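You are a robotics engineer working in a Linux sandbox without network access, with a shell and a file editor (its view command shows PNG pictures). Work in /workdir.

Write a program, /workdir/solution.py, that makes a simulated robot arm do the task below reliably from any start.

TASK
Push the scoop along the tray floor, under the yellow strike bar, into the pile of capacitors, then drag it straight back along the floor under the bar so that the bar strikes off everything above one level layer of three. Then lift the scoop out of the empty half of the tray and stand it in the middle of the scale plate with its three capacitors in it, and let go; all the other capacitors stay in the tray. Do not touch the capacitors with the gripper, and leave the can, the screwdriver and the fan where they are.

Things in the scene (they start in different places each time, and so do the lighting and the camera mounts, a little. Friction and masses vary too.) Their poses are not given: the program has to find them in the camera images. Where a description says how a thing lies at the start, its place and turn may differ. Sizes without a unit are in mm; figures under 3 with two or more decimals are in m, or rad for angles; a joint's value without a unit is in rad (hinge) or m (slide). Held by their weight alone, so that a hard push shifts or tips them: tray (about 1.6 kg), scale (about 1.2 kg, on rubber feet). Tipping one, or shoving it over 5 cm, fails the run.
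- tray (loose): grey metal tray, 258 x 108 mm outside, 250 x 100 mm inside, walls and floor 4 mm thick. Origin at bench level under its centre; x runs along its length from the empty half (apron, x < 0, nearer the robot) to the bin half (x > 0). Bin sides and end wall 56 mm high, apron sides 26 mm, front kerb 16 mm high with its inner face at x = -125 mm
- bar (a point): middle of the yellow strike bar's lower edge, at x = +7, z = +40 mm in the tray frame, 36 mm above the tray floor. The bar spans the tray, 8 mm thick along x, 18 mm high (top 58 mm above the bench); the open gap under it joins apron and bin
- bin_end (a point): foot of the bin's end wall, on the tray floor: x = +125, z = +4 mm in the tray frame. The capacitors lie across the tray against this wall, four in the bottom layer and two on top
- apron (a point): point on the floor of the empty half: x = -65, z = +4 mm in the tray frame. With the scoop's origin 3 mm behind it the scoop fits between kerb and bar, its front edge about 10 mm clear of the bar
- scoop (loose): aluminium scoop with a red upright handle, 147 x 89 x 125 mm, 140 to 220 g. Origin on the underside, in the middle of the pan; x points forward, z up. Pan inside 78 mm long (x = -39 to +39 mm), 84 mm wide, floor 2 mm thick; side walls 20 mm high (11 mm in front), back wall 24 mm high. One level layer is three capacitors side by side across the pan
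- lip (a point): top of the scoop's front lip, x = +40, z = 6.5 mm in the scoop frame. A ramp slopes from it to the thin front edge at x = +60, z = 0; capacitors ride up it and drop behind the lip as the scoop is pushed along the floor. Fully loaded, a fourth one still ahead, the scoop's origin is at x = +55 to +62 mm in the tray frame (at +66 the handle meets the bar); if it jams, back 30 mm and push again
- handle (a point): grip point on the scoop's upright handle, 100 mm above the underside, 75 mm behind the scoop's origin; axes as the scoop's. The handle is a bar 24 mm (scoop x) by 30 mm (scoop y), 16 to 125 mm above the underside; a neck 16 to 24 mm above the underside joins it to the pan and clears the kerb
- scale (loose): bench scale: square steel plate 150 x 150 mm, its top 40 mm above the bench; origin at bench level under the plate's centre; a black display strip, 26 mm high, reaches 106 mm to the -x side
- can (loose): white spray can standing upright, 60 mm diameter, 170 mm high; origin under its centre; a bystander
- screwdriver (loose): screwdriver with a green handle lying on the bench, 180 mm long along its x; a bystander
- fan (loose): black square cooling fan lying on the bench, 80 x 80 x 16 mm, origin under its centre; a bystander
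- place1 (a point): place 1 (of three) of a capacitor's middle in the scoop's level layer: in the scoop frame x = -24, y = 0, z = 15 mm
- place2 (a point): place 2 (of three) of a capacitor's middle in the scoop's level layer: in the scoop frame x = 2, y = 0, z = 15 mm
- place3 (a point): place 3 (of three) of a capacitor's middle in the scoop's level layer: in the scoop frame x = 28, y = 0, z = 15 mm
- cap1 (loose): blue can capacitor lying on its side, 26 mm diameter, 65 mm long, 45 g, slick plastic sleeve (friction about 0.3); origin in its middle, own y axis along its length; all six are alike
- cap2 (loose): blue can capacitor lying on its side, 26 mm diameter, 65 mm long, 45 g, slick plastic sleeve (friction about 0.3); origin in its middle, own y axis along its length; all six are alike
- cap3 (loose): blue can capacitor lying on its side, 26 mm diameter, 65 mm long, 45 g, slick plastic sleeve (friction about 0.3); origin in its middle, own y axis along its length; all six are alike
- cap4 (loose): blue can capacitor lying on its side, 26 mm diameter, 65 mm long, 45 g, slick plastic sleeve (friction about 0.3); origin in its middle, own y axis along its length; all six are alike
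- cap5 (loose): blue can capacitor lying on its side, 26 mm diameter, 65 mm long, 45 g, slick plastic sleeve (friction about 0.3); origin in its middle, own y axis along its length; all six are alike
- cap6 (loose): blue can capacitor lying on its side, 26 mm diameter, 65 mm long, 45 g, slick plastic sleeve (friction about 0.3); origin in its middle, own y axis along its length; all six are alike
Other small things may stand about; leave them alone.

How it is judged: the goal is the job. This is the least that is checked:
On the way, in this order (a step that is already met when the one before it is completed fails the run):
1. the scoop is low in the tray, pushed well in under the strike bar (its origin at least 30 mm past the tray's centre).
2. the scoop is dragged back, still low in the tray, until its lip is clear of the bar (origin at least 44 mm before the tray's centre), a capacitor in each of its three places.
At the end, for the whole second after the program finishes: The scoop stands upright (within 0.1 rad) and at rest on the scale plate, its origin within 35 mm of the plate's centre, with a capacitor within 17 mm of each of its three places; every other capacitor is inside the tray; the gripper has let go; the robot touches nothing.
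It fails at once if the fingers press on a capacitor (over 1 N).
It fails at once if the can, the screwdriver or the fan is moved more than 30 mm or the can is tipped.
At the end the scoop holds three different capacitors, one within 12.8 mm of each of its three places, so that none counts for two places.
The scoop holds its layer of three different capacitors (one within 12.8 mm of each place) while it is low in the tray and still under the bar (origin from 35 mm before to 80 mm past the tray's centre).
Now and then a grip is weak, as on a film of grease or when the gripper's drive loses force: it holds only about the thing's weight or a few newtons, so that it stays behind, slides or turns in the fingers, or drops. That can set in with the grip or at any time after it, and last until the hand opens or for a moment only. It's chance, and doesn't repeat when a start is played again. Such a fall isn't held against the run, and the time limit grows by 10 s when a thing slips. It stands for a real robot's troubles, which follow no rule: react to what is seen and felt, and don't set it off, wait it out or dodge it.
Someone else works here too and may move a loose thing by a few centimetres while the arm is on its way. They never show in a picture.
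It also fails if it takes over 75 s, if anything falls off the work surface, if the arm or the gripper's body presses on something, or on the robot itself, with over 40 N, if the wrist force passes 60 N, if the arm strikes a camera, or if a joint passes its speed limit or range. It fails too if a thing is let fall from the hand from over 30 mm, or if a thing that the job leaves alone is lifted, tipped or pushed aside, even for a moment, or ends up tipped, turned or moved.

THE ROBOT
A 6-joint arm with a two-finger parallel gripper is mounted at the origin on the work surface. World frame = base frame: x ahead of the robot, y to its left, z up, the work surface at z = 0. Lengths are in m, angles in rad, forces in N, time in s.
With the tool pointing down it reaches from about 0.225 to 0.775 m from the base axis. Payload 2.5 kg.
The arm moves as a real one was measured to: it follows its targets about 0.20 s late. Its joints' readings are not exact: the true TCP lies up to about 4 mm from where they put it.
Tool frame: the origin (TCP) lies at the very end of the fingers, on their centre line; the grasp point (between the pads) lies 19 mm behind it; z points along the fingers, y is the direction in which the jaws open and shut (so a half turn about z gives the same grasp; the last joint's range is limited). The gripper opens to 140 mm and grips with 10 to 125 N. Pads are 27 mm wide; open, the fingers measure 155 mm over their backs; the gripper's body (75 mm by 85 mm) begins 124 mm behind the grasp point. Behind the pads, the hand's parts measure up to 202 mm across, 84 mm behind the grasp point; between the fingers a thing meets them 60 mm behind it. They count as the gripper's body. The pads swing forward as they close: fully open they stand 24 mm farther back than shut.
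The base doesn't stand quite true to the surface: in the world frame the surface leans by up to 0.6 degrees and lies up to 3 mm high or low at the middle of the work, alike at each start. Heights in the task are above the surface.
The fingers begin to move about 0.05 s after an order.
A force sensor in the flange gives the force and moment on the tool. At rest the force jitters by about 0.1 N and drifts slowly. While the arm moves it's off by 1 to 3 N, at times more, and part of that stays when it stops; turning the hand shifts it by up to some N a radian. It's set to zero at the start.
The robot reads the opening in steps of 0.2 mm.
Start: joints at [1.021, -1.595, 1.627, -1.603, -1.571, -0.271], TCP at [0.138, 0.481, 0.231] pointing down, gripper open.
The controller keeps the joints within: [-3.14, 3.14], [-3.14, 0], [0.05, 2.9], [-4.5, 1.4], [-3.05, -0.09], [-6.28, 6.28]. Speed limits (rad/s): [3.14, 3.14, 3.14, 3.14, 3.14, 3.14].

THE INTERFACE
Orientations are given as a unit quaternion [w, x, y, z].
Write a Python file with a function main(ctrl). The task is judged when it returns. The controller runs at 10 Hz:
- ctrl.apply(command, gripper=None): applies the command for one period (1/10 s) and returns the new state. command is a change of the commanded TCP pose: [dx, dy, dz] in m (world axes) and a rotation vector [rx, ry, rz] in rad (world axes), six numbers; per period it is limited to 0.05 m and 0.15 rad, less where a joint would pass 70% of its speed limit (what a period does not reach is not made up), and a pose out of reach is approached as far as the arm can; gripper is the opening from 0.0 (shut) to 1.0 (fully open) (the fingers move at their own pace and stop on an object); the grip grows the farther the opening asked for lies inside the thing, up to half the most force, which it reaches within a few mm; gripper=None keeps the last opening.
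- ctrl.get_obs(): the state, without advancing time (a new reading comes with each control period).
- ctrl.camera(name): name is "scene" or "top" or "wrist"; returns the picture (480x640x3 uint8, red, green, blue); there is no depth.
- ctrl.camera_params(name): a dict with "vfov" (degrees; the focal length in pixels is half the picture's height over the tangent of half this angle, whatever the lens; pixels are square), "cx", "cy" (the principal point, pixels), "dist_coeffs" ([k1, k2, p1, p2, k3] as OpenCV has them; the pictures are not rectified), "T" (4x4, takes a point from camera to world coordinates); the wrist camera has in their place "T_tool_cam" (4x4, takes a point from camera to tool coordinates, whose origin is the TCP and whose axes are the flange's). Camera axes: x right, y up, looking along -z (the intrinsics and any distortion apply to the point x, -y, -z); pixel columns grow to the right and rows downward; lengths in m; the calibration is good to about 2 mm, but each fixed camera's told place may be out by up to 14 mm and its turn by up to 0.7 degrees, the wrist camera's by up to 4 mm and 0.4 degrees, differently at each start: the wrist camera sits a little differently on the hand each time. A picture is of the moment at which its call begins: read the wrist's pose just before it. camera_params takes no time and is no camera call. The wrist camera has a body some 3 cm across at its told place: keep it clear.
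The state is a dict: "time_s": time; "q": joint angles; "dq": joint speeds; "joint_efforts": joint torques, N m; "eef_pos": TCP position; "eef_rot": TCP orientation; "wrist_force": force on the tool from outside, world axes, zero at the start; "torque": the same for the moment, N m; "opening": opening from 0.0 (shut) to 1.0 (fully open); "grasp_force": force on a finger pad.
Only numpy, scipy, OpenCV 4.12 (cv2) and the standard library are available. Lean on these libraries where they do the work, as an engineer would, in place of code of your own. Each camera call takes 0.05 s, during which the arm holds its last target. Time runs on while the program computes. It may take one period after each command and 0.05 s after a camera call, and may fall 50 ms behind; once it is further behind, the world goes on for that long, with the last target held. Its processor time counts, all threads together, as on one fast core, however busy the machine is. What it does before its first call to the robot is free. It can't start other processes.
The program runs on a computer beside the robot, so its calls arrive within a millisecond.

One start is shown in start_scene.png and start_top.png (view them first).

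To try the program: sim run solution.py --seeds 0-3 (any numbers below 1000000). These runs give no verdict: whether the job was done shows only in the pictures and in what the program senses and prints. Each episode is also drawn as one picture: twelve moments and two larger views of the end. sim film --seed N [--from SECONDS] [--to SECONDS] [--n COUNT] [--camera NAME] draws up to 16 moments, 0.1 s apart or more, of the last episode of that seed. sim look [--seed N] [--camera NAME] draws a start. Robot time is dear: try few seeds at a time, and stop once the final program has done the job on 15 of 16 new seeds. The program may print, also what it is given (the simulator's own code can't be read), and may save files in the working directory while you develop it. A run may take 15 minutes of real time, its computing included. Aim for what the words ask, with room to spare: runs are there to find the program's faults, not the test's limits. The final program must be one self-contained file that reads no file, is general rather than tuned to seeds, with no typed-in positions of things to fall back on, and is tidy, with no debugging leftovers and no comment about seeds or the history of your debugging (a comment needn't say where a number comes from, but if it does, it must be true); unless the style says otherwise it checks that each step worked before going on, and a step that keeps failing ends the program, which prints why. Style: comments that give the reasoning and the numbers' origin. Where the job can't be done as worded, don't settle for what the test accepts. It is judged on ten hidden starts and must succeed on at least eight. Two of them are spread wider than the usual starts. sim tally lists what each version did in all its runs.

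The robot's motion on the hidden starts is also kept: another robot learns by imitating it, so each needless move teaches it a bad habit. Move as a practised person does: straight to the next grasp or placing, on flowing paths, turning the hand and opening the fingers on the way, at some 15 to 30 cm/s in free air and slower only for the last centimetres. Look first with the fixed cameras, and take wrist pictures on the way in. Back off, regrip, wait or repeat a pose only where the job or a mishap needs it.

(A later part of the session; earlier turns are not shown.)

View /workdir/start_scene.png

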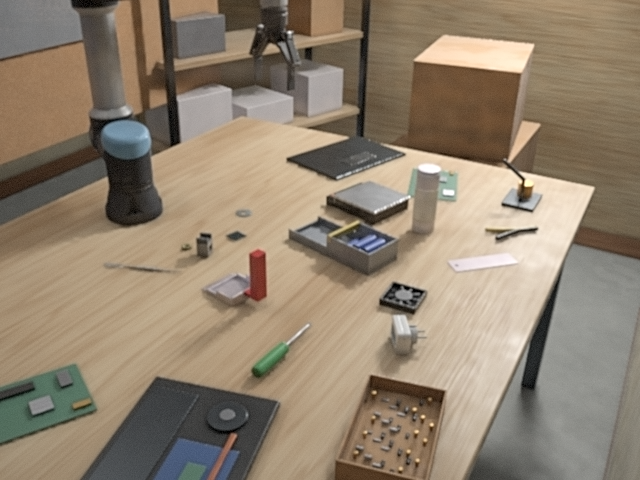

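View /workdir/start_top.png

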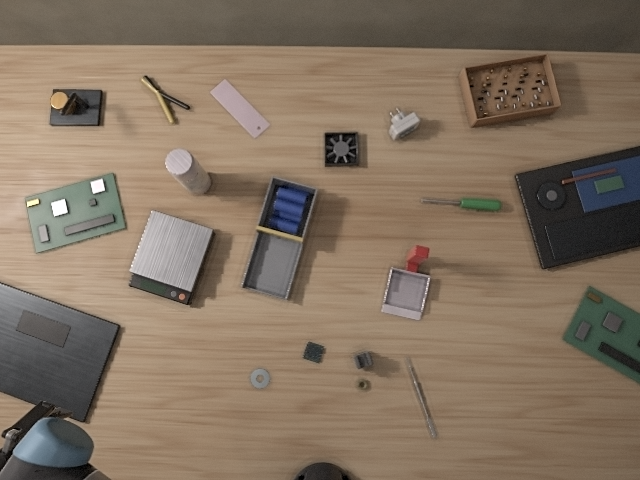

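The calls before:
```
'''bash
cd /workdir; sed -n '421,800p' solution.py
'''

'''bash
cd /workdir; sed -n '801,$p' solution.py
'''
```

```text


class Thing:
    """A model and the present belief about where it is."""

    def __init__(self, name, model, view, anchors, pivot_x=0.0, reach=0.024, turns=24):
        """Finds the thing in the top picture: its point (pivot_x, 0) lies near one of the anchors."""
        poses = [frame(a[0], a[1], 0, yaw) @ frame(-pivot_x) for a in anchors
                 for yaw in np.arange(turns) * 2 * np.pi / turns]
        if not poses:
            raise GiveUp(f'the {name} is not in the top picture')
        _, pose = view.search(model, poses, reach, 0.006)
        _, pose = view.search(model, turned(pose, np.radians(np.arange(-12, 13, 3))), 0.012, 0.003)
        self.pose, _ = view.refine(model, pose, FLAT)
        self.name, self.model = name, model
        self.level = 0.0        # height of what it stands on
        self.leeway = STANDING
        self.reach = 0.066      # how far from the belief a wrist picture is searched
        self.sightings = []     # the last few (x, y, z, yaw) from the wrist camera
        self.seen_from = None   # where the hand was at the last wrist sighting

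    def sight(self, view, others):
        """Finds the thing again in a wrist picture. Returns whether it was seen well.

        The search is wide every time: the top camera errs by up to 30 mm, and someone may move
        the thing by a few centimetres at any moment.
        """
        model, start = self.model, self.pose.copy()
        start[2, 3] = self.level
        score, found = view.search(model, turned(start, np.radians(np.arange(-20, 21, 5))), self.reach, 0.006, others)
        if not np.isfinite(score):
            return False
        _, found = view.search(model, turned(found, np.radians([-2, 0, 2])), 0.006, 0.002, others)
        pose, matched = view.refine(model, found, self.leeway, others)
        if self.sightings and gap(pose, self.pose) > 1.5 * MM:      # believe a change only if it fits better
            start[2, 3] = (self.level + self.pose[2, 3]) / 2
            pose, matched = max((pose, matched), view.refine(model, start, self.leeway, others), key=second)
        in_sight = len(view.visible_edges(model, pose, others)[0]) / len(model.points)
        colour, _, patch = model.patches[0]
        if matched < GOOD_MATCH or in_sight < 0.25 or view.share(colour, carry(pose, patch), others) < 0.5:
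            return False
        # The median of three sightings outvotes a stray one; a big jump means the thing was moved.
        if gap(pose, self.pose) > 12 * MM:
            self.sightings = []
        self.sightings = self.sightings[-2:] + [(*pose[:3, 3], yaw_of(start) + wrap(yaw_of(pose) - yaw_of(start)))]
        *position, yaw = np.median(self.sightings, 0) if len(self.sightings) == 3 else self.sightings[-1]
        self.pose = turned(start, [yaw - yaw_of(start)])[0]     # the fit's own tilt is mostly noise
        self.pose[:3, 3] = position
        return True

    def put(self, pose, felt=False):
        """Takes a pose known by other means. A height that was felt beats any that is seen."""
        self.pose, self.level, self.sightings = pose, pose[2, 3], []
        self.leeway = STANDING * [1, 1, not felt, 1, 1, 1]


# ---------------------------------------------------------------- motion

DOWN = np.diag([1.0, -1, -1, 1])    # the tool pointing down, its x along the world's
PERIOD, PICTURE_TIME = 0.1, 0.05
TURN_RATE = 1.1                     # rad/s; stays under the controller's 0.15 rad a period

Stroke = namedtuple('Stroke', 'change bend start cruise ramp')


def progress(stroke, t):
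    """Share of a stroke done at time t: a cosine ramp up to speed, a cruise, a cosine ramp down."""
    def run_up(t):
        u = np.clip(t, 0, stroke.ramp)
        return u / 2 - stroke.ramp / (2 * np.pi) * np.sin(np.pi * u / stroke.ramp) + np.maximum(t - stroke.ramp, 0)
    return (run_up(t - stroke.start) - run_up(t - stroke.start - stroke.cruise)) / stroke.cruise


def still_to_go(strokes, t):
    """What the strokes have yet to add at time t. A bend bows the path out, most at half way."""
    shares = [progress(stroke, t) for stroke in strokes]
    return sum((1 - u) * (stroke.change - 4 * u * stroke.bend) for stroke, u in zip(strokes, shares))


def to_matrix(place):
    return leaned(frame(*place[:4]), *place[4:]) @ DOWN


def to_place(T, near_yaw):
    """A tool pose as (x, y, z, yaw, tilt about x, tilt about y), the yaw taken nearest near_yaw."""
    upright = T @ DOWN
    axis = np.cross([0, 0, 1], upright[:3, 2])
    tilt = axis[:2] / np.sinc(tilt_of(upright) / np.pi)
    return np.array([*T[:3, 3], near_yaw + wrap(yaw_of(leaned(upright, *-tilt)) - near_yaw), *tilt])


def up(height):
    return np.array([0, 0, height, 0, 0, 0])


class Arm:
    """Moves the hand by a sum of smooth strokes.

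    Strokes may overlap, which rounds the corners between them, and a correction from a picture is
    just one more small stroke, so the hand need not stop for it.
    """

    def __init__(self, ctrl):
        self.ctrl = ctrl
        self.obs = ctrl.get_obs()
        self.command = to_place(self.tool, 0.0)
        self.goal = self.command.copy()
        self.strokes, self.clock, self.ticks = [], 0.0, 0
        self.opening = None
        self.wrist_params = ctrl.camera_params('wrist')

    @property
    def tool(self):
        T = frame(*self.obs['eef_pos'])
        T[:3, :3] = Rotation.from_quat(np.roll(self.obs['eef_rot'], -1)).as_matrix()
        return T

    @property
    def place(self):
        return to_place(self.tool, self.command[3])

    @property
    def force(self):
        return np.array(self.obs['wrist_force'])

    @property
    def moment(self):
        return np.array(self.obs['torque'])

    @property
    def hand(self):
        """The fingers as an obstacle to sight."""
        return fingers(self.obs['opening']), self.tool

    def stroke(self, change, speed, ramp, delay=0.0, bend=np.zeros(6)):
        length = np.hypot(np.linalg.norm(change[:3]), 3 * np.linalg.norm(bend))
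        cruise = max(length / speed, np.linalg.norm(change[3:]) / TURN_RATE, 0.01)
        return Stroke(change, bend, self.clock + max(delay, 0), cruise, ramp)

    def start(self, stroke):
        """Adds a stroke; returns the time at which it will end."""
        self.strokes.append(stroke)
        self.goal = self.goal + stroke.change
        return stroke.start + stroke.cruise + stroke.ramp

    def shift(self, change, speed, ramp, delay=0.0):
        return self.start(self.stroke(change, speed, ramp, delay))

    def halt(self, here=False):
        """Drops all strokes. With `here` it also takes back the lead the command has on the arm."""
        self.strokes = []
        self.goal = self.place if here else self.command.copy()

    def step(self, look_every=0):
        """One control period. Every look_every-th one ends with a wrist picture, which is returned."""
        self.clock += PERIOD + (PICTURE_TIME / look_every if look_every else 0)
        self.strokes = [s for s in self.strokes if s.start + s.cruise + s.ramp > self.clock]
        change = self.goal - still_to_go(self.strokes, self.clock) - self.command
        # What the controller cuts off a step is lost, so keep under its limits: 0.05 m, 0.15 rad,
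        # and 0.22 rad for a joint (the base swings the hand round, the last joint turns it back).
        x, y = self.command[:2]
        swing = (x * change[1] - y * change[0]) / (x * x + y * y)
        change /= max(1, np.linalg.norm(change[:3]) / 0.045, np.linalg.norm(change[3:]) / 0.145,
                      abs(swing) / 0.17, abs(swing - change[3]) / 0.19)
        turn = to_matrix(self.command + change)[:3, :3] @ to_matrix(self.command)[:3, :3].T
        self.command = self.command + change
        self.obs = self.ctrl.apply([*change[:3], *Rotation.from_matrix(turn).as_rotvec()], self.opening)
        self.ticks += 1
        return self.look() if look_every and self.ticks % look_every == 0 else None

    def settle(self):
        """Runs until the strokes are done and the arm, 0.2 s behind, has all but caught up."""
        while self.strokes:
            self.step()
        for _ in range(5):
            if np.linalg.norm((self.place - self.goal)[:3]) < 2 * MM:
                break
            self.step()

    def look(self):
        self.obs = self.ctrl.get_obs()
        T_cam = self.tool @ self.wrist_params['T_tool_cam']
        return View('wrist', self.ctrl.camera('wrist'), self.wrist_params, T_cam)

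    def look_from_top(self):
        params = self.ctrl.camera_params('top')
        return View('top', self.ctrl.camera('top'), params, np.asarray(params['T']))


# ---------------------------------------------------------------- the job

OPEN, NARROW = 60 / 140, 46 / 140       # 18 or 11 mm of room on either side of the 24 mm handle
# Heights of the fingertips above the scoop's underside:
GRIP_HEIGHT = 70 * MM       # 55 mm of pad on the handle, and 16 mm over the bar when pushed in
HIGH_GRIP = 98 * MM         # the links, from 72 mm up the fingers, are then above the 170 mm can
HOVER = 165 * MM            # 40 mm over the handle's top

OVER_CAN = 0.21             # fingertip height that clears the 170 mm can
CARRY_HEIGHT = 72 * MM      # the scoop's underside, 14 mm over the bar, the tallest thing on the way
TRAY_FLOOR, PLATE = 4 * MM, 40 * MM
APRON_X = -70 * MM          # leaves 13 mm to the bar in front and 13 mm to the kerb behind
FULL_X = 57 * MM            # fully loaded, by the task
DEEP_ENOUGH = 32 * MM       # a jam here or deeper is a full pan with two more in a row ahead (at 34 mm)
FAST, LADEN, DRAG, PUSH, CREEP = 0.28, 0.24, 0.10, 0.08, 0.012     # m/s
STIFFNESS = 4500            # N/m, measured pressing the scoop on the tray floor
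TOUCH = 2.0                 # N, above the force noise of a slow straight move
WEAK_GRIP = 48              # N; a sound grip reads 60 to 70
LADEN_SAG = 3 * MM          # the laden scoop touches this much sooner than pictures foretell
SCOOP_WEIGHT = 1.8          # N, the middle of its range
TRIES = 8

# The scoop's outline from above, and room to keep between it and the can (found to about 25 mm).
OUTLINE = np.array([(-95, -15, 0), (-95, 15, 0), (-42, -45, 0), (-42, 45, 0), (10, -45, 0), (10, 45, 0),
                    (60, -45, 0), (60, 0, 0), (60, 45, 0)]) * MM
CAN_RADIUS, CAN_ROOM = 30 * MM, 55 * MM


def shortfall(values, wanted):
    """By how much values along a path dip below what is wanted, or below its ends if they are lower."""
    return max(0, min(wanted, values[0], values[-1]) - values.min())


class Job:
    def __init__(self, ctrl):
        self.arm = Arm(ctrl)
        top = self.arm.look_from_top()
        self.scoop = Thing('scoop', SCOOP, top, top.blobs('red', 0.08, 3e-4)[:2], HANDLE_X)
        self.tray = Thing('tray', TRAY, top, top.blobs('blue', 0.04, 1e-3)[:3], 75 * MM)
        self.scale = Thing('scale', SCALE, top, top.spots(0.15, 0.04, 3), reach=0.03)
        self.can = Thing('can', CAN, top, top.spots(0.06, 0.15, 8), turns=1)
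        self.held = None        # the scoop's pose in the tool frame, while it is gripped
        self.unsound = False    # this grip is short, has been weak, or has let the scoop move
        self.handle_box = None  # where this grip shows the handle in the wrist picture
        self.slide_zero = None  # and what apparent_slide reads for it
        self.bench = None       # the bench's height as last felt through the scoop
        self.rest_place = None  # the hand's place when the scoop last stood on something
        self.rest_level = None  # and the height of that something
        self.free_force = None  # the vertical force reading with the scoop just off the floor
        self.free_moment = None  # and the moment reading
        self.deepest = -np.inf  # how far the scoop has been pushed in, in the tray frame
        self.shoved = 0.0       # how far pushes have shifted the tray
        self.pushed = False     # the pan has been pushed into the pile
        self.filled = False     # it has been dragged back with its layer of three

    def run(self):
        for _ in range(TRIES):
            try:
                if self.held is None and not (self.filled and self.on_scale()):
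                    self.take_scoop()
                if not self.filled:
                    if not self.in_tray():
                        self.deliver(self.tray, lambda: self.tray.pose @ frame(APRON_X, 0, TRAY_FLOOR))
                    self.fill()
                if self.held is not None:
                    # The pan fits on the plate whichever way it points, so the hand need not turn.
                    yaw = yaw_of(self.scoop_pose())
                    self.deliver(self.scale, lambda: frame(*carry(self.scale.pose, (0, 0, PLATE)), yaw))
                self.let_go()
                return
            except Mishap as mishap:
                print(f'{self.arm.obs["time_s"]:.1f} s: {mishap}')
                self.recover()
        raise GiveUp(f'still not done after {TRIES} tries')

    # ---- where the scoop is

    def scoop_pose(self):
        return self.scoop.pose if self.held is None else self.arm.tool @ self.held

    def scoop_in_tray_frame(self):
        return np.linalg.inv(self.tray.pose) @ self.scoop_pose()

    def in_tray(self):
        T = self.scoop_in_tray_frame()
        return (-0.09 < T[0, 3] < 0.07 and abs(T[1, 3]) < 0.012 and T[2, 3] < 0.012
                and abs(yaw_of(T)) < 0.2 and tilt_of(T) < 0.1)

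    def on_scale(self):
        T = np.linalg.inv(self.scale.pose) @ self.scoop_pose()
        return np.hypot(*T[:2, 3]) < 0.015 and T[2, 3] < PLATE + 0.007 and tilt_of(T) < 0.06

    def cramped(self):
        """Whether the can stands where the fingers' links would be, give or take 15 mm.

        The links are 36 mm thick and, with the jaws open, stand out 75 mm along their line.
        """
        along, across, _ = np.abs(carry(np.linalg.inv(self.scoop.pose @ frame(HANDLE_X)), self.can.pose[:3, 3]))
        return bool(along < CAN_RADIUS + 90 * MM and across < CAN_RADIUS + 33 * MM)

    def over_last_rest(self):
        """Whether the hand is bound no farther than straight over where the scoop last stood."""
        return np.hypot(*(self.arm.command - self.rest_place)[:2]) < 5 * MM

    def hand_for(self, scoop_pose):
        return to_place(scoop_pose @ np.linalg.inv(self.held), self.arm.goal[3])

    def layer_is_level(self, view):
        """Blue over each of the three places, and none riding on the ramp."""
        def blue(x):
            points = grid((x - 6, x, x + 6), (-15, 0, 15), (25,)) * MM
            return view.share('blue', carry(self.scoop_pose(), points), [self.arm.hand])
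        return all(blue(x) > 0.7 for x in (-26, 0, 26)) and blue(52) < 0.7

    def apparent_slide(self, view):
        """How far the scoop seems to have slid down between the pads, going by the handle's top.

        The far edge of the top is near the camera and well off its axis: a slide of 1 mm moves it
        by a pixel or more. The first slide that puts that edge on red is the one.
        """
        pose = self.scoop_pose()
        far_side = -np.sign(carry(np.linalg.inv(pose), view.eye)[1])
        edge = carry(pose, grid((-79, -75, -71), (15 * far_side,), (125,)) * MM)
        for slide in np.arange(-10, 60) * MM:
            if view.share('red', edge + slide * self.arm.tool[:3, 2]) > 0.5:
                return slide
        return 60 * MM

    def note_hold(self, hold, view):
        """Remembers how the scoop sits in the hand, and how that looks."""
        self.held = hold
        self.handle_box, self.slide_zero = view.red_box(), self.apparent_slide(view)

    def measure_hold(self, view):
        """The scoop's pose in the tool frame, and how well it fits the picture."""
        tool, others = self.arm.tool, [self.arm.hand]
        leeway = np.array([0.002, 0.002, 0, 0.01, 0.01, 0.01])
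        slide = self.apparent_slide(view) - self.slide_zero
        pose, matched = view.refine(SCOOP, tool @ frame(z=slide) @ self.held, leeway, others)
        if slide > 10 * MM:     # unless glare has taken the red off the top, and nothing has slid
            pose, matched = max((pose, matched), view.refine(SCOOP, tool @ self.held, leeway, others),
                                key=lambda fit: fit[1] + 0.05 * (fit[0] is pose))
        return np.linalg.inv(tool) @ pose, matched

    def step(self, look_every=0):
        """One period, watching the grip if there is one."""
        arm = self.arm
        view = arm.step(look_every)
        if self.held is None:
            return view
        if arm.obs['opening'] < 0.1:
            raise Mishap('the scoop has left the fingers')
        if arm.obs['grasp_force'] < WEAK_GRIP and not self.unsound:
            self.unsound = True
            raise Mishap('the grip has lost its force')
        # The handle keeps its place in the wrist picture; if it seems not to, the model decides.
        # Standing in the tray the scoop cannot slide down, and the bar and the pile hide its edges.
        if view is not None and not self.in_tray() and np.abs(view.red_box() - self.handle_box).max() > 3:
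            hold, matched = self.measure_hold(view)
            if np.linalg.norm((hold - self.held)[:3, 3]) > 4.5 * MM or matched < GOOD_MATCH:
                self.unsound = True
                raise Mishap('the scoop has moved in the fingers')
        return view

    def follow(self, thing, aim, view):
        """If the picture shows the thing, bends the motion by as much as aim() has moved sideways."""
        others = [self.arm.hand] + ([] if self.held is None else [(SCOOP, self.scoop_pose())])
        if view is None or not thing.sight(view, others):
            return 0.0
        thing.seen_from = self.arm.place
        change = (aim() - self.arm.goal) * [1, 1, 0, 1, 0, 0]
        size = np.linalg.norm(change * [1, 1, 0, 0.1, 0, 0])     # a turn counts at the pan, 0.1 m out
        if size > 0.6 * MM:
            self.arm.shift(change, 0.15, 0.35)
        return size

    # ---- free moves

    def plan_crossing(self, goal, speed, delay):
        """The quickest level stroke to the goal that keeps from the robot's base and from the can."""
        arm = self.arm
        change = (goal - arm.goal) * [1, 1, 0, 1, 1, 1]
        sideways = np.array([-change[1], change[0], 0, 0, 0, 0]) / max(np.hypot(*change[:2]), 1e-6)
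        other_way = change - [0, 0, 0, 2 * np.pi * np.sign(change[3]), 0, 0]
        # The last joint reads about (direction of reach - yaw) and ends at +-6.28.
        turnable = [c for c in (change, other_way) if abs(np.arctan2(goal[1], goal[0]) - arm.goal[3] - c[3]) < 5.6]

        def cost(stroke):
            u = np.linspace(0, 1, 25)[:, None]
            places = arm.goal + u * stroke.change + 4 * u * (1 - u) * stroke.bend
            radii = np.hypot(places[:, 0], places[:, 1])
```

```text
            trouble = shortfall(radii, 0.30) + shortfall(-radii, -0.74)
            if self.held is not None:
                outline = carry(DOWN @ self.held, OUTLINE) @ [1, 1j, 0]     # as complex numbers
                points = (places[:, :2] @ [1, 1j])[:, None] + np.exp(1j * places[:, 3:4]) * outline
                room = np.abs(points - complex(*self.can.pose[:2, 3])).min(1) - CAN_RADIUS
                trouble += 3 * shortfall(room, CAN_ROOM)
            return stroke.cruise + 2 * np.linalg.norm(stroke.bend) + 40 * trouble

        return min((arm.stroke(c, speed, 0.6, delay, bend * sideways)
                    for c in turnable for bend in np.arange(-6, 7) * 0.02), key=cost)

    def arrive_over(self, thing, aim):
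        """Follows the thing until the hand is about to be over it and has seen it from near by."""
        arm = self.arm
        thing.seen_from = None
        patience = 12
        while patience:
            self.follow(thing, aim, self.step(look_every=2))
            soon = still_to_go(arm.strokes, arm.clock + 0.15) + np.zeros(6)
            if np.linalg.norm(soon * [1, 1, 0, 0.1, 0.1, 0.1]) < 5 * MM:
                if thing.seen_from is not None and np.hypot(*(thing.seen_from - arm.goal)[:2]) < 0.13:
                    return
                patience -= 1
                if patience < 8:
                    thing.reach = 0.12      # perhaps it was moved farther than usual
        raise Mishap(f'the wrist camera does not find the {thing.name}')

    # ---- taking the scoop

    def take_scoop(self):
        arm, scoop = self.arm, self.scoop
        arm.opening = NARROW if self.cramped() else OPEN
        # Of the two grips, half a turn apart, take the one that needs less turning.
        grip = min((frame(HANDLE_X, 0, 0, side * np.pi / 2) @ DOWN for side in (1, -1)),
                   key=lambda g: abs(to_place(scoop.pose @ g, arm.goal[3])[3] - arm.goal[3]))

        def aim(height=HOVER):
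            return to_place(scoop.pose @ frame(z=height) @ grip, arm.goal[3])

        off = np.linalg.inv(scoop.pose @ grip) @ arm.tool
        if np.hypot(*off[:2, 3]) > 10 * MM or abs(yaw_of(off)) > 0.2 or tilt_of(off) > 0.15:
            cruising = max(aim()[2], OVER_CAN if np.hypot(*(aim() - arm.goal)[:2]) > 50 * MM else 0)
            risen = arm.shift(up(max(cruising - arm.goal[2], 0)), FAST, 0.3)
            there = arm.start(self.plan_crossing(aim(), FAST, risen - arm.clock - 0.3))
            arm.shift(up(aim()[2] - arm.goal[2]), 0.12, 0.5, max(there - 0.9, risen) - arm.clock)
            self.arrive_over(scoop, aim)
        for _ in range(3):
            cramped = self.cramped()
            height, arm.opening = (HIGH_GRIP, NARROW) if cramped else (GRIP_HEIGHT, OPEN)
            if self.straddle(lambda: aim(height)):
                self.close()
                self.unsound = cramped      # too short a hold to push with
                return
            arm.halt(here=True)
            risen = arm.shift(up(max(aim(HOVER - 20 * MM)[2] - arm.goal[2], 0)), FAST, 0.2)
            arm.shift((aim() - arm.goal) * [1, 1, 0, 1, 1, 1], 0.15, 0.3, risen - arm.clock - 0.1)
            self.arrive_over(scoop, aim)
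        raise Mishap('the handle is never where the fingers are going')

    def straddle(self, aim):
        """Brings the open fingers down beside the handle. Returns False if it was moved meanwhile."""
        arm = self.arm
        free = arm.force[2]
        there = arm.shift(aim() - arm.goal, 0.13, 0.35)
        # The fingers take 0.25 s to shut, in which the arm makes up its last 5 mm.
        while arm.clock < there or (arm.place[2] - arm.goal[2] > 5 * MM and arm.clock < there + 0.5):
            # Until the fingertips are past the handle's top, look as often as can be.
            above = carry(np.linalg.inv(self.scoop.pose), arm.place[:3])[2] > 118 * MM
            moved = self.follow(self.scoop, aim, self.step(look_every=1 if above else 0))
            if moved > 10 * MM or arm.force[2] - free > 8:
                return False
        return True

    def close(self):
        arm = self.arm
        self.free_force, self.free_moment = arm.force[2] - SCOOP_WEIGHT, arm.moment
        arm.opening = 0.0
        for _ in range(8):
            arm.step()
            if arm.obs['grasp_force'] > WEAK_GRIP:
                break
        width = arm.obs['opening'] * 140
        if not 20 < width < 27:
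            raise Mishap(f'the fingers shut to {width:.0f} mm, not on the 24 mm handle')
        # Closing centres the handle between the pads and squares it to them; only its place along
        # the pads stays as it was. The picture then gives the rest, with the wrist camera's own
        # offset in it, which cancels against the same offset in pictures of the tray and scale.
        before = np.linalg.inv(arm.tool) @ self.scoop.pose
        square = DOWN @ frame(yaw=np.pi / 2 * np.sign(yaw_of(DOWN @ before))) @ frame(-HANDLE_X)
        handle = carry(before, (HANDLE_X, 0, 0))
        guess = frame(handle[0], 0, handle[2]) @ square
        view, others = arm.look(), [arm.hand, (TRAY, self.tray.pose)]
        _, pose = view.search(SCOOP, [arm.tool @ guess], 0.008, 0.002, others)
        pose, matched = view.refine(SCOOP, pose, np.array([0.004, 0.004, 0.002, 0.002, 0.002, 0.008]), others)
        if tilt_of(pose) > 0.05 and matched < SURE_MATCH:       # it leaned, and may have turned in closing
            pose = arm.tool @ max((guess, matched), self.search_hold(view, guess), key=second)[0]
        self.note_hold(np.linalg.inv(arm.tool) @ pose, view)
        if self.bench is None:
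            self.bench = pose[2, 3]
        self.tray.seen_from = self.scale.seen_from = None
        self.note_rest()
        if self.filled and not self.layer_is_level(view):
            print('the fall has upset the layer; filling again (a capacitor outside the tray is past help)')
            self.filled = self.pushed = False

    # ---- carrying and setting down

    def deliver(self, thing, spot):
        """Lifts the scoop, carries it over spot() on the thing and lowers it until it touches."""
        arm = self.arm

        def aim():
            return self.hand_for(spot())

        pose = self.scoop_pose()
        if thing.seen_from is None or gap(pose, spot()) > 3 * MM or tilt_of(pose) > 0.03:
            lowest = carry(pose, OUTLINE)[:, 2].min()
            risen = arm.shift(up(max(thing.pose[2, 3] + CARRY_HEIGHT - lowest, 0)), 0.18, 0.35)
            # Set off sideways only as the lift tails off: by then a picture has shown that the scoop
            # came along, and it is above the tray's walls before it has moved a few millimetres.
            while arm.clock < risen - 0.25:
                self.step(look_every=2)
            arm.start(self.plan_crossing(aim(), LADEN if self.filled else FAST, 0))
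            self.arrive_over(thing, aim)
        self.lower(thing, aim)
        if not self.unsound:    # the touch tells the thing's height better than any picture
            felt = frame(z=self.scoop_pose()[2, 3] - spot()[2, 3]) @ thing.pose
            thing.put(felt, felt=True)
            self.bench = felt[2, 3]
        self.note_rest()

    def lower(self, thing, aim):
        """Lowers the hand, creeping over the last millimetres, until the scoop is felt to stand."""
        arm = self.arm
        # Pictures and the last touch each foretell the height to about 4 mm; go by the higher.
        expected = aim()[2] + max(self.bench - thing.pose[2, 3], 0) + self.filled * LADEN_SAG
        # A flat landing presses with about 10 N for each mm that the command leads, so the quick
        # stroke ends short of that height, the more so if the scoop may slide, and the rest is a creep.
        short = (10 if self.unsound else 4) * MM
        there = arm.shift(up(expected + short - arm.goal[2]), 0.15, 0.35)
        arm.shift(up(-short - 16 * MM), CREEP, 0.1, there - arm.clock)
        forces = [arm.force[2]]
        trouble = None
        while arm.strokes:
            self.free_force, self.free_moment = np.median(forces[-5:]), arm.moment
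            view = self.step(look_every=2 if arm.place[2] > expected + short + 12 * MM else 0)
            moved = self.follow(thing, aim, view)
            forces.append(arm.force[2])
            pressing, early = forces[-1] - self.free_force, arm.place[2] - expected
            if early <= short + 5 * MM and pressing > TOUCH:
                arm.halt()
                # Take back the command's lead; the joints themselves give 0.04 mm a newton.
                arm.goal[2] = arm.place[2] + 0.04 * MM * pressing - TOUCH / STIFFNESS
                arm.step()
                return
            if pressing > 3 * TOUCH:
                trouble = f'the scoop met something {early / MM:.0f} mm too high'
                break
            if moved > 8 * MM:
                trouble = f'the {thing.name} moved while the scoop was coming down'
                break
        arm.halt(here=True)
        thing.seen_from = None
        self.unsound |= trouble is None     # then the scoop does not hang as it is believed to
        raise Mishap(trouble or 'the scoop found nothing to stand on')

    def note_rest(self):
        self.rest_place, self.rest_level = self.arm.goal.copy(), self.scoop_pose()[2, 3]

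    # ---- in the tray

    def slide_to(self, x, speed, ramp):
        """Starts a stroke along the tray's centre line; the height is left to keep_on_floor."""
        change = (self.hand_for(self.tray.pose @ frame(x)) - self.arm.goal) * [1, 1, 0, 1, 0, 0]
        return self.arm.shift(change, speed, ramp)

    def keep_on_floor(self):
        """Keeps the scoop lightly on the floor, which may lean by 1.5 mm over the length of a push.

        It corrects a quarter of the error each period, as the arm answers two periods late.
        """
        error = self.arm.force[2] - self.free_force - TOUCH
        self.arm.goal[2] += np.clip(0.25 * error / STIFFNESS, -0.25 * MM, 0.25 * MM)

    def fill(self):
        arm = self.arm
        if self.unsound:
            raise Mishap('taking a better grip now that the scoop stands in the tray')
        for _ in range(4):
            if not self.pushed:
                self.push()
                if self.deepest < DEEP_ENOUGH:
                    print(f'jammed at {self.deepest / MM:.0f} mm; backing off to push again')
                    self.slide_to(self.scoop_in_tray_frame()[0, 3] - 30 * MM, DRAG, 0.2)
                    arm.settle()
                    continue
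                self.pushed = True
            if self.drag_back():
                self.filled = True
                self.note_rest()
                return
            print('the pan does not hold a level layer of three; pushing again')
            self.pushed = False
        raise GiveUp('four pushes did not fill the scoop')

    def push(self):
        """Pushes in to the full depth, or until the capacitors stand solid against the end wall.

        The tray starts to slide at about 7 N. A push at the pan shows best in the moment at the
        flange, 0.3 m above it: floor friction gives up to 0.5 Nm, a sliding tray 1.6 Nm or more.
        So does knocking a capacitor, but only for one reading.
        """
        arm = self.arm
        across = self.tray.pose[:3, 1]
        before = self.tray.pose
        # A brisk push gets under the upper capacitors before they can drop into the row and jam it.
        # A jam at that speed shoves the tray some 17 mm, so once that has happened twice, go gently.
        self.slide_to(FULL_X, PUSH if self.shoved < 20 * MM else PUSH / 3, 0.3)
        hard = 0
        while arm.strokes or np.hypot(*(arm.place - arm.goal)[:2]) > 3 * MM:
            self.step()
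            hard = hard + 1 if np.dot(arm.moment - self.free_moment, across) > 1.1 else 0
            if hard == 2:
                height = arm.goal[2]
                arm.halt(here=True)
                arm.goal[2] = height
                break
            self.keep_on_floor()
        self.tray.sightings = []    # the push may have shifted it a little
        self.tray.sight(arm.look(), [arm.hand, (SCOOP, self.scoop_pose())])
        self.shoved += gap(self.tray.pose, before)
        self.deepest = max(self.deepest, self.scoop_in_tray_frame()[0, 3])

    def drag_back(self):
        """Drags the scoop back to the apron. Returns whether it came with a level layer of three."""
        arm = self.arm
        self.slide_to(APRON_X, DRAG, 0.35)
        while True:
            view = self.step(look_every=2)
            self.keep_on_floor()
            self.follow(self.tray, lambda: self.hand_for(self.tray.pose @ frame(APRON_X)), view)
            # From here on the front edge is behind the bar, and the whole pan can be seen.
            if self.scoop_in_tray_frame()[0, 3] < -58 * MM or not arm.strokes:
                return self.layer_is_level(view or arm.look())

    # ---- on the scale

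    def release(self):
        arm = self.arm
        if self.held is not None:
            self.scoop.put(self.scoop_pose())
        self.held, arm.opening = None, NARROW if self.cramped() else OPEN
        for _ in range(8):
            arm.step()
            if arm.obs['opening'] > 0.9 * NARROW:
                break

    def let_go(self):
        arm = self.arm
        self.release()
        arm.shift(up(max(self.scoop.pose[2, 3] + HOVER - arm.goal[2], 0)), 0.22, 0.35)
        while arm.strokes:
            arm.step()
        view = arm.look()
        if not self.scoop.sight(view, [arm.hand]):
            raise Mishap('the scoop is not standing as it was put')
        self.scale.sight(view, [arm.hand, (SCOOP, self.scoop.pose)])
        off_centre = np.hypot(*(self.scoop.pose - self.scale.pose)[:2, 3])
        if not self.layer_is_level(view):
            raise GiveUp('the scoop stands on the scale, but not with a level layer of three')
        if off_centre > 20 * MM:
            raise Mishap('the scoop is off the middle of the plate')
        print(f'done: three capacitors in the scoop, {off_centre / MM:.0f} mm from the middle of the plate '
              f'(pushed in to {self.deepest / MM:.0f} mm)')

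    # ---- after a mishap

    def recover(self):
        """Stops, works out where the scoop is, and leaves things so that run() can go on."""
        arm = self.arm
        arm.halt()
        arm.goal[2] = arm.place[2]      # rise no farther: the higher the scoop, the worse its fall
        arm.step()
        arm.step()
        gripped = self.held is not None and arm.obs['opening'] > 0.1
        if gripped and not self.in_tray():
            if not self.unsound:
                return      # the grip is good: the step can simply be tried again
            gripped = self.remeasure_hold()
            if gripped and not self.in_tray() and not self.on_scale():
                if not self.over_last_rest():
                    return      # it hangs in the fingers on the way: carry on with it as it hangs
                self.put_back()
        self.release()
        if gripped and tilt_of(self.scoop.pose) < 0.1:      # let go standing, so it should be where it was
            level = min(self.scoop.pose[2, 3], self.rest_level) if self.over_last_rest() else self.scoop.pose[2, 3]
            self.scoop.put(frame(*self.scoop.pose[:2, 3], level, yaw_of(self.scoop.pose)))
            view = arm.look()
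            if self.scoop.sight(view, [arm.hand]) and view.red_agreement(self.scoop.pose, [arm.hand]) > 0.9:
                return
        self.find_scoop()

    def remeasure_hold(self):
        """Finds how the scoop hangs after it slid or turned. Returns whether it is in the fingers."""
        view = self.arm.look()
        hold, matched = self.measure_hold(view)
        if matched < SURE_MATCH:
            hold, matched = max((hold, matched), self.search_hold(view, self.held), key=second)
        if matched < GOOD_MATCH:
            return False
        self.note_hold(hold, view)
        handle_top = carry(hold, (HANDLE_X, 0, 125 * MM))
        return handle_top[2] < -5 * MM

    def search_hold(self, view, hold):
        """Best (hold, match) among those reached from this one by turning and sliding between the pads."""
        tool, others = self.arm.tool, [self.arm.hand]
        pads = tool @ frame(z=-19 * MM)
        poses = [pads @ leaned(np.eye(4), pitch, roll) @ frame(z=(19 + slide) * MM) @ hold
                 for pitch in np.radians([-10, 0, 10]) for roll in np.radians(np.arange(-42, 43, 6))
                 for slide in range(-24, 50, 8)]
        pose, matched = best_free_fit(view, view.rank(SCOOP, poses, 0.012, 0.004, others), others)
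        return np.linalg.inv(tool) @ pose, matched

    def put_back(self):
        """Lowers the scoop onto where it last stood, unless it is there already."""
        arm = self.arm
        height = carry(self.scoop_pose(), OUTLINE)[:, 2].min() - self.rest_level
        if height > 6 * MM:     # stop short by the measurement's error, so as not to land hard
            arm.shift(up(4 * MM - height), 0.15, 0.3)
            arm.settle()

    def find_scoop(self):
        """Finds the loose scoop: from where the hand is if that gives a sure fit, else from higher up."""
        arm = self.arm
        fits = []
        for height in (0, OVER_CAN + 0.02, OVER_CAN + 0.10):
            if height > arm.goal[2]:
                arm.shift(up(height - arm.goal[2]), FAST, 0.3)
                arm.settle()
            fits.append(self.fit_loose(arm.look(), [arm.hand]))
            pose, matched = max(fits, key=second)
            if matched > SURE_MATCH:
                break
        if matched < GOOD_MATCH or tilt_of(pose) > 1.1:
            raise GiveUp('the scoop cannot be found standing or leaning near by; it may have fallen over')
        self.scoop.put(pose)

    def fit_loose(self, view, others):
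        """Best (pose, match) of a scoop that stands on the bench, tray or scale, or leans on them."""
        anchors = view.blobs('red', 0.09, 2e-4)
        if not anchors:
            return self.scoop.pose, 0.0
        red, yaw = view.project(anchors[0]), yaw_of(self.scoop.pose)
        bench = self.tray.pose[2, 3]

        def resting(attitude, level):
            """The scoop so turned, its lowest corner at this level, its handle where the red is."""
            attitude[2, 3] = level - carry(attitude, OUTLINE[2:])[:, 2].min()
            handle = carry(attitude, (HANDLE_X, 0, 0.08))
            return frame(*(view.on_plane(red, handle[2]) - handle)) @ attitude

        fits = []
        for level in (bench + TRAY_FLOOR / 2, bench + PLATE):
            poses = [resting(frame(yaw=yaw + turn), level) for turn in np.radians(np.arange(-60, 61, 6))]
            _, pose = view.search(SCOOP, poses, 0.03, 0.005, others)
            _, pose = view.search(SCOOP, turned(pose, np.radians([-3, 0, 3])), 0.006, 0.002, others)
            pose, matched = view.refine(SCOOP, pose, STANDING, others)
            fits.append((pose, matched * view.red_agreement(pose, others)))
        upright = max(fits, key=second)
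        if upright[1] > SURE_MATCH:
            return upright
        poses = [resting(frame(yaw=yaw + turn) @ leaned(np.eye(4), roll, pitch), bench + level)
                 for level in (0, 0.025) for turn in np.radians(np.arange(-30, 31, 10))
                 for roll in np.radians(np.arange(-56, 57, 8)) for pitch in np.radians(np.arange(-30, 31, 10))]
        leaning = best_free_fit(view, view.rank(SCOOP, poses, 0.018, 0.006, others), others)
        return leaning if leaning[1] > upright[1] + 0.03 and tilt_of(leaning[0]) > 0.04 else upright


def main(ctrl):
    try:
        Job(ctrl).run()
    except GiveUp as reason:
        print(f'stopped: {reason}')
```

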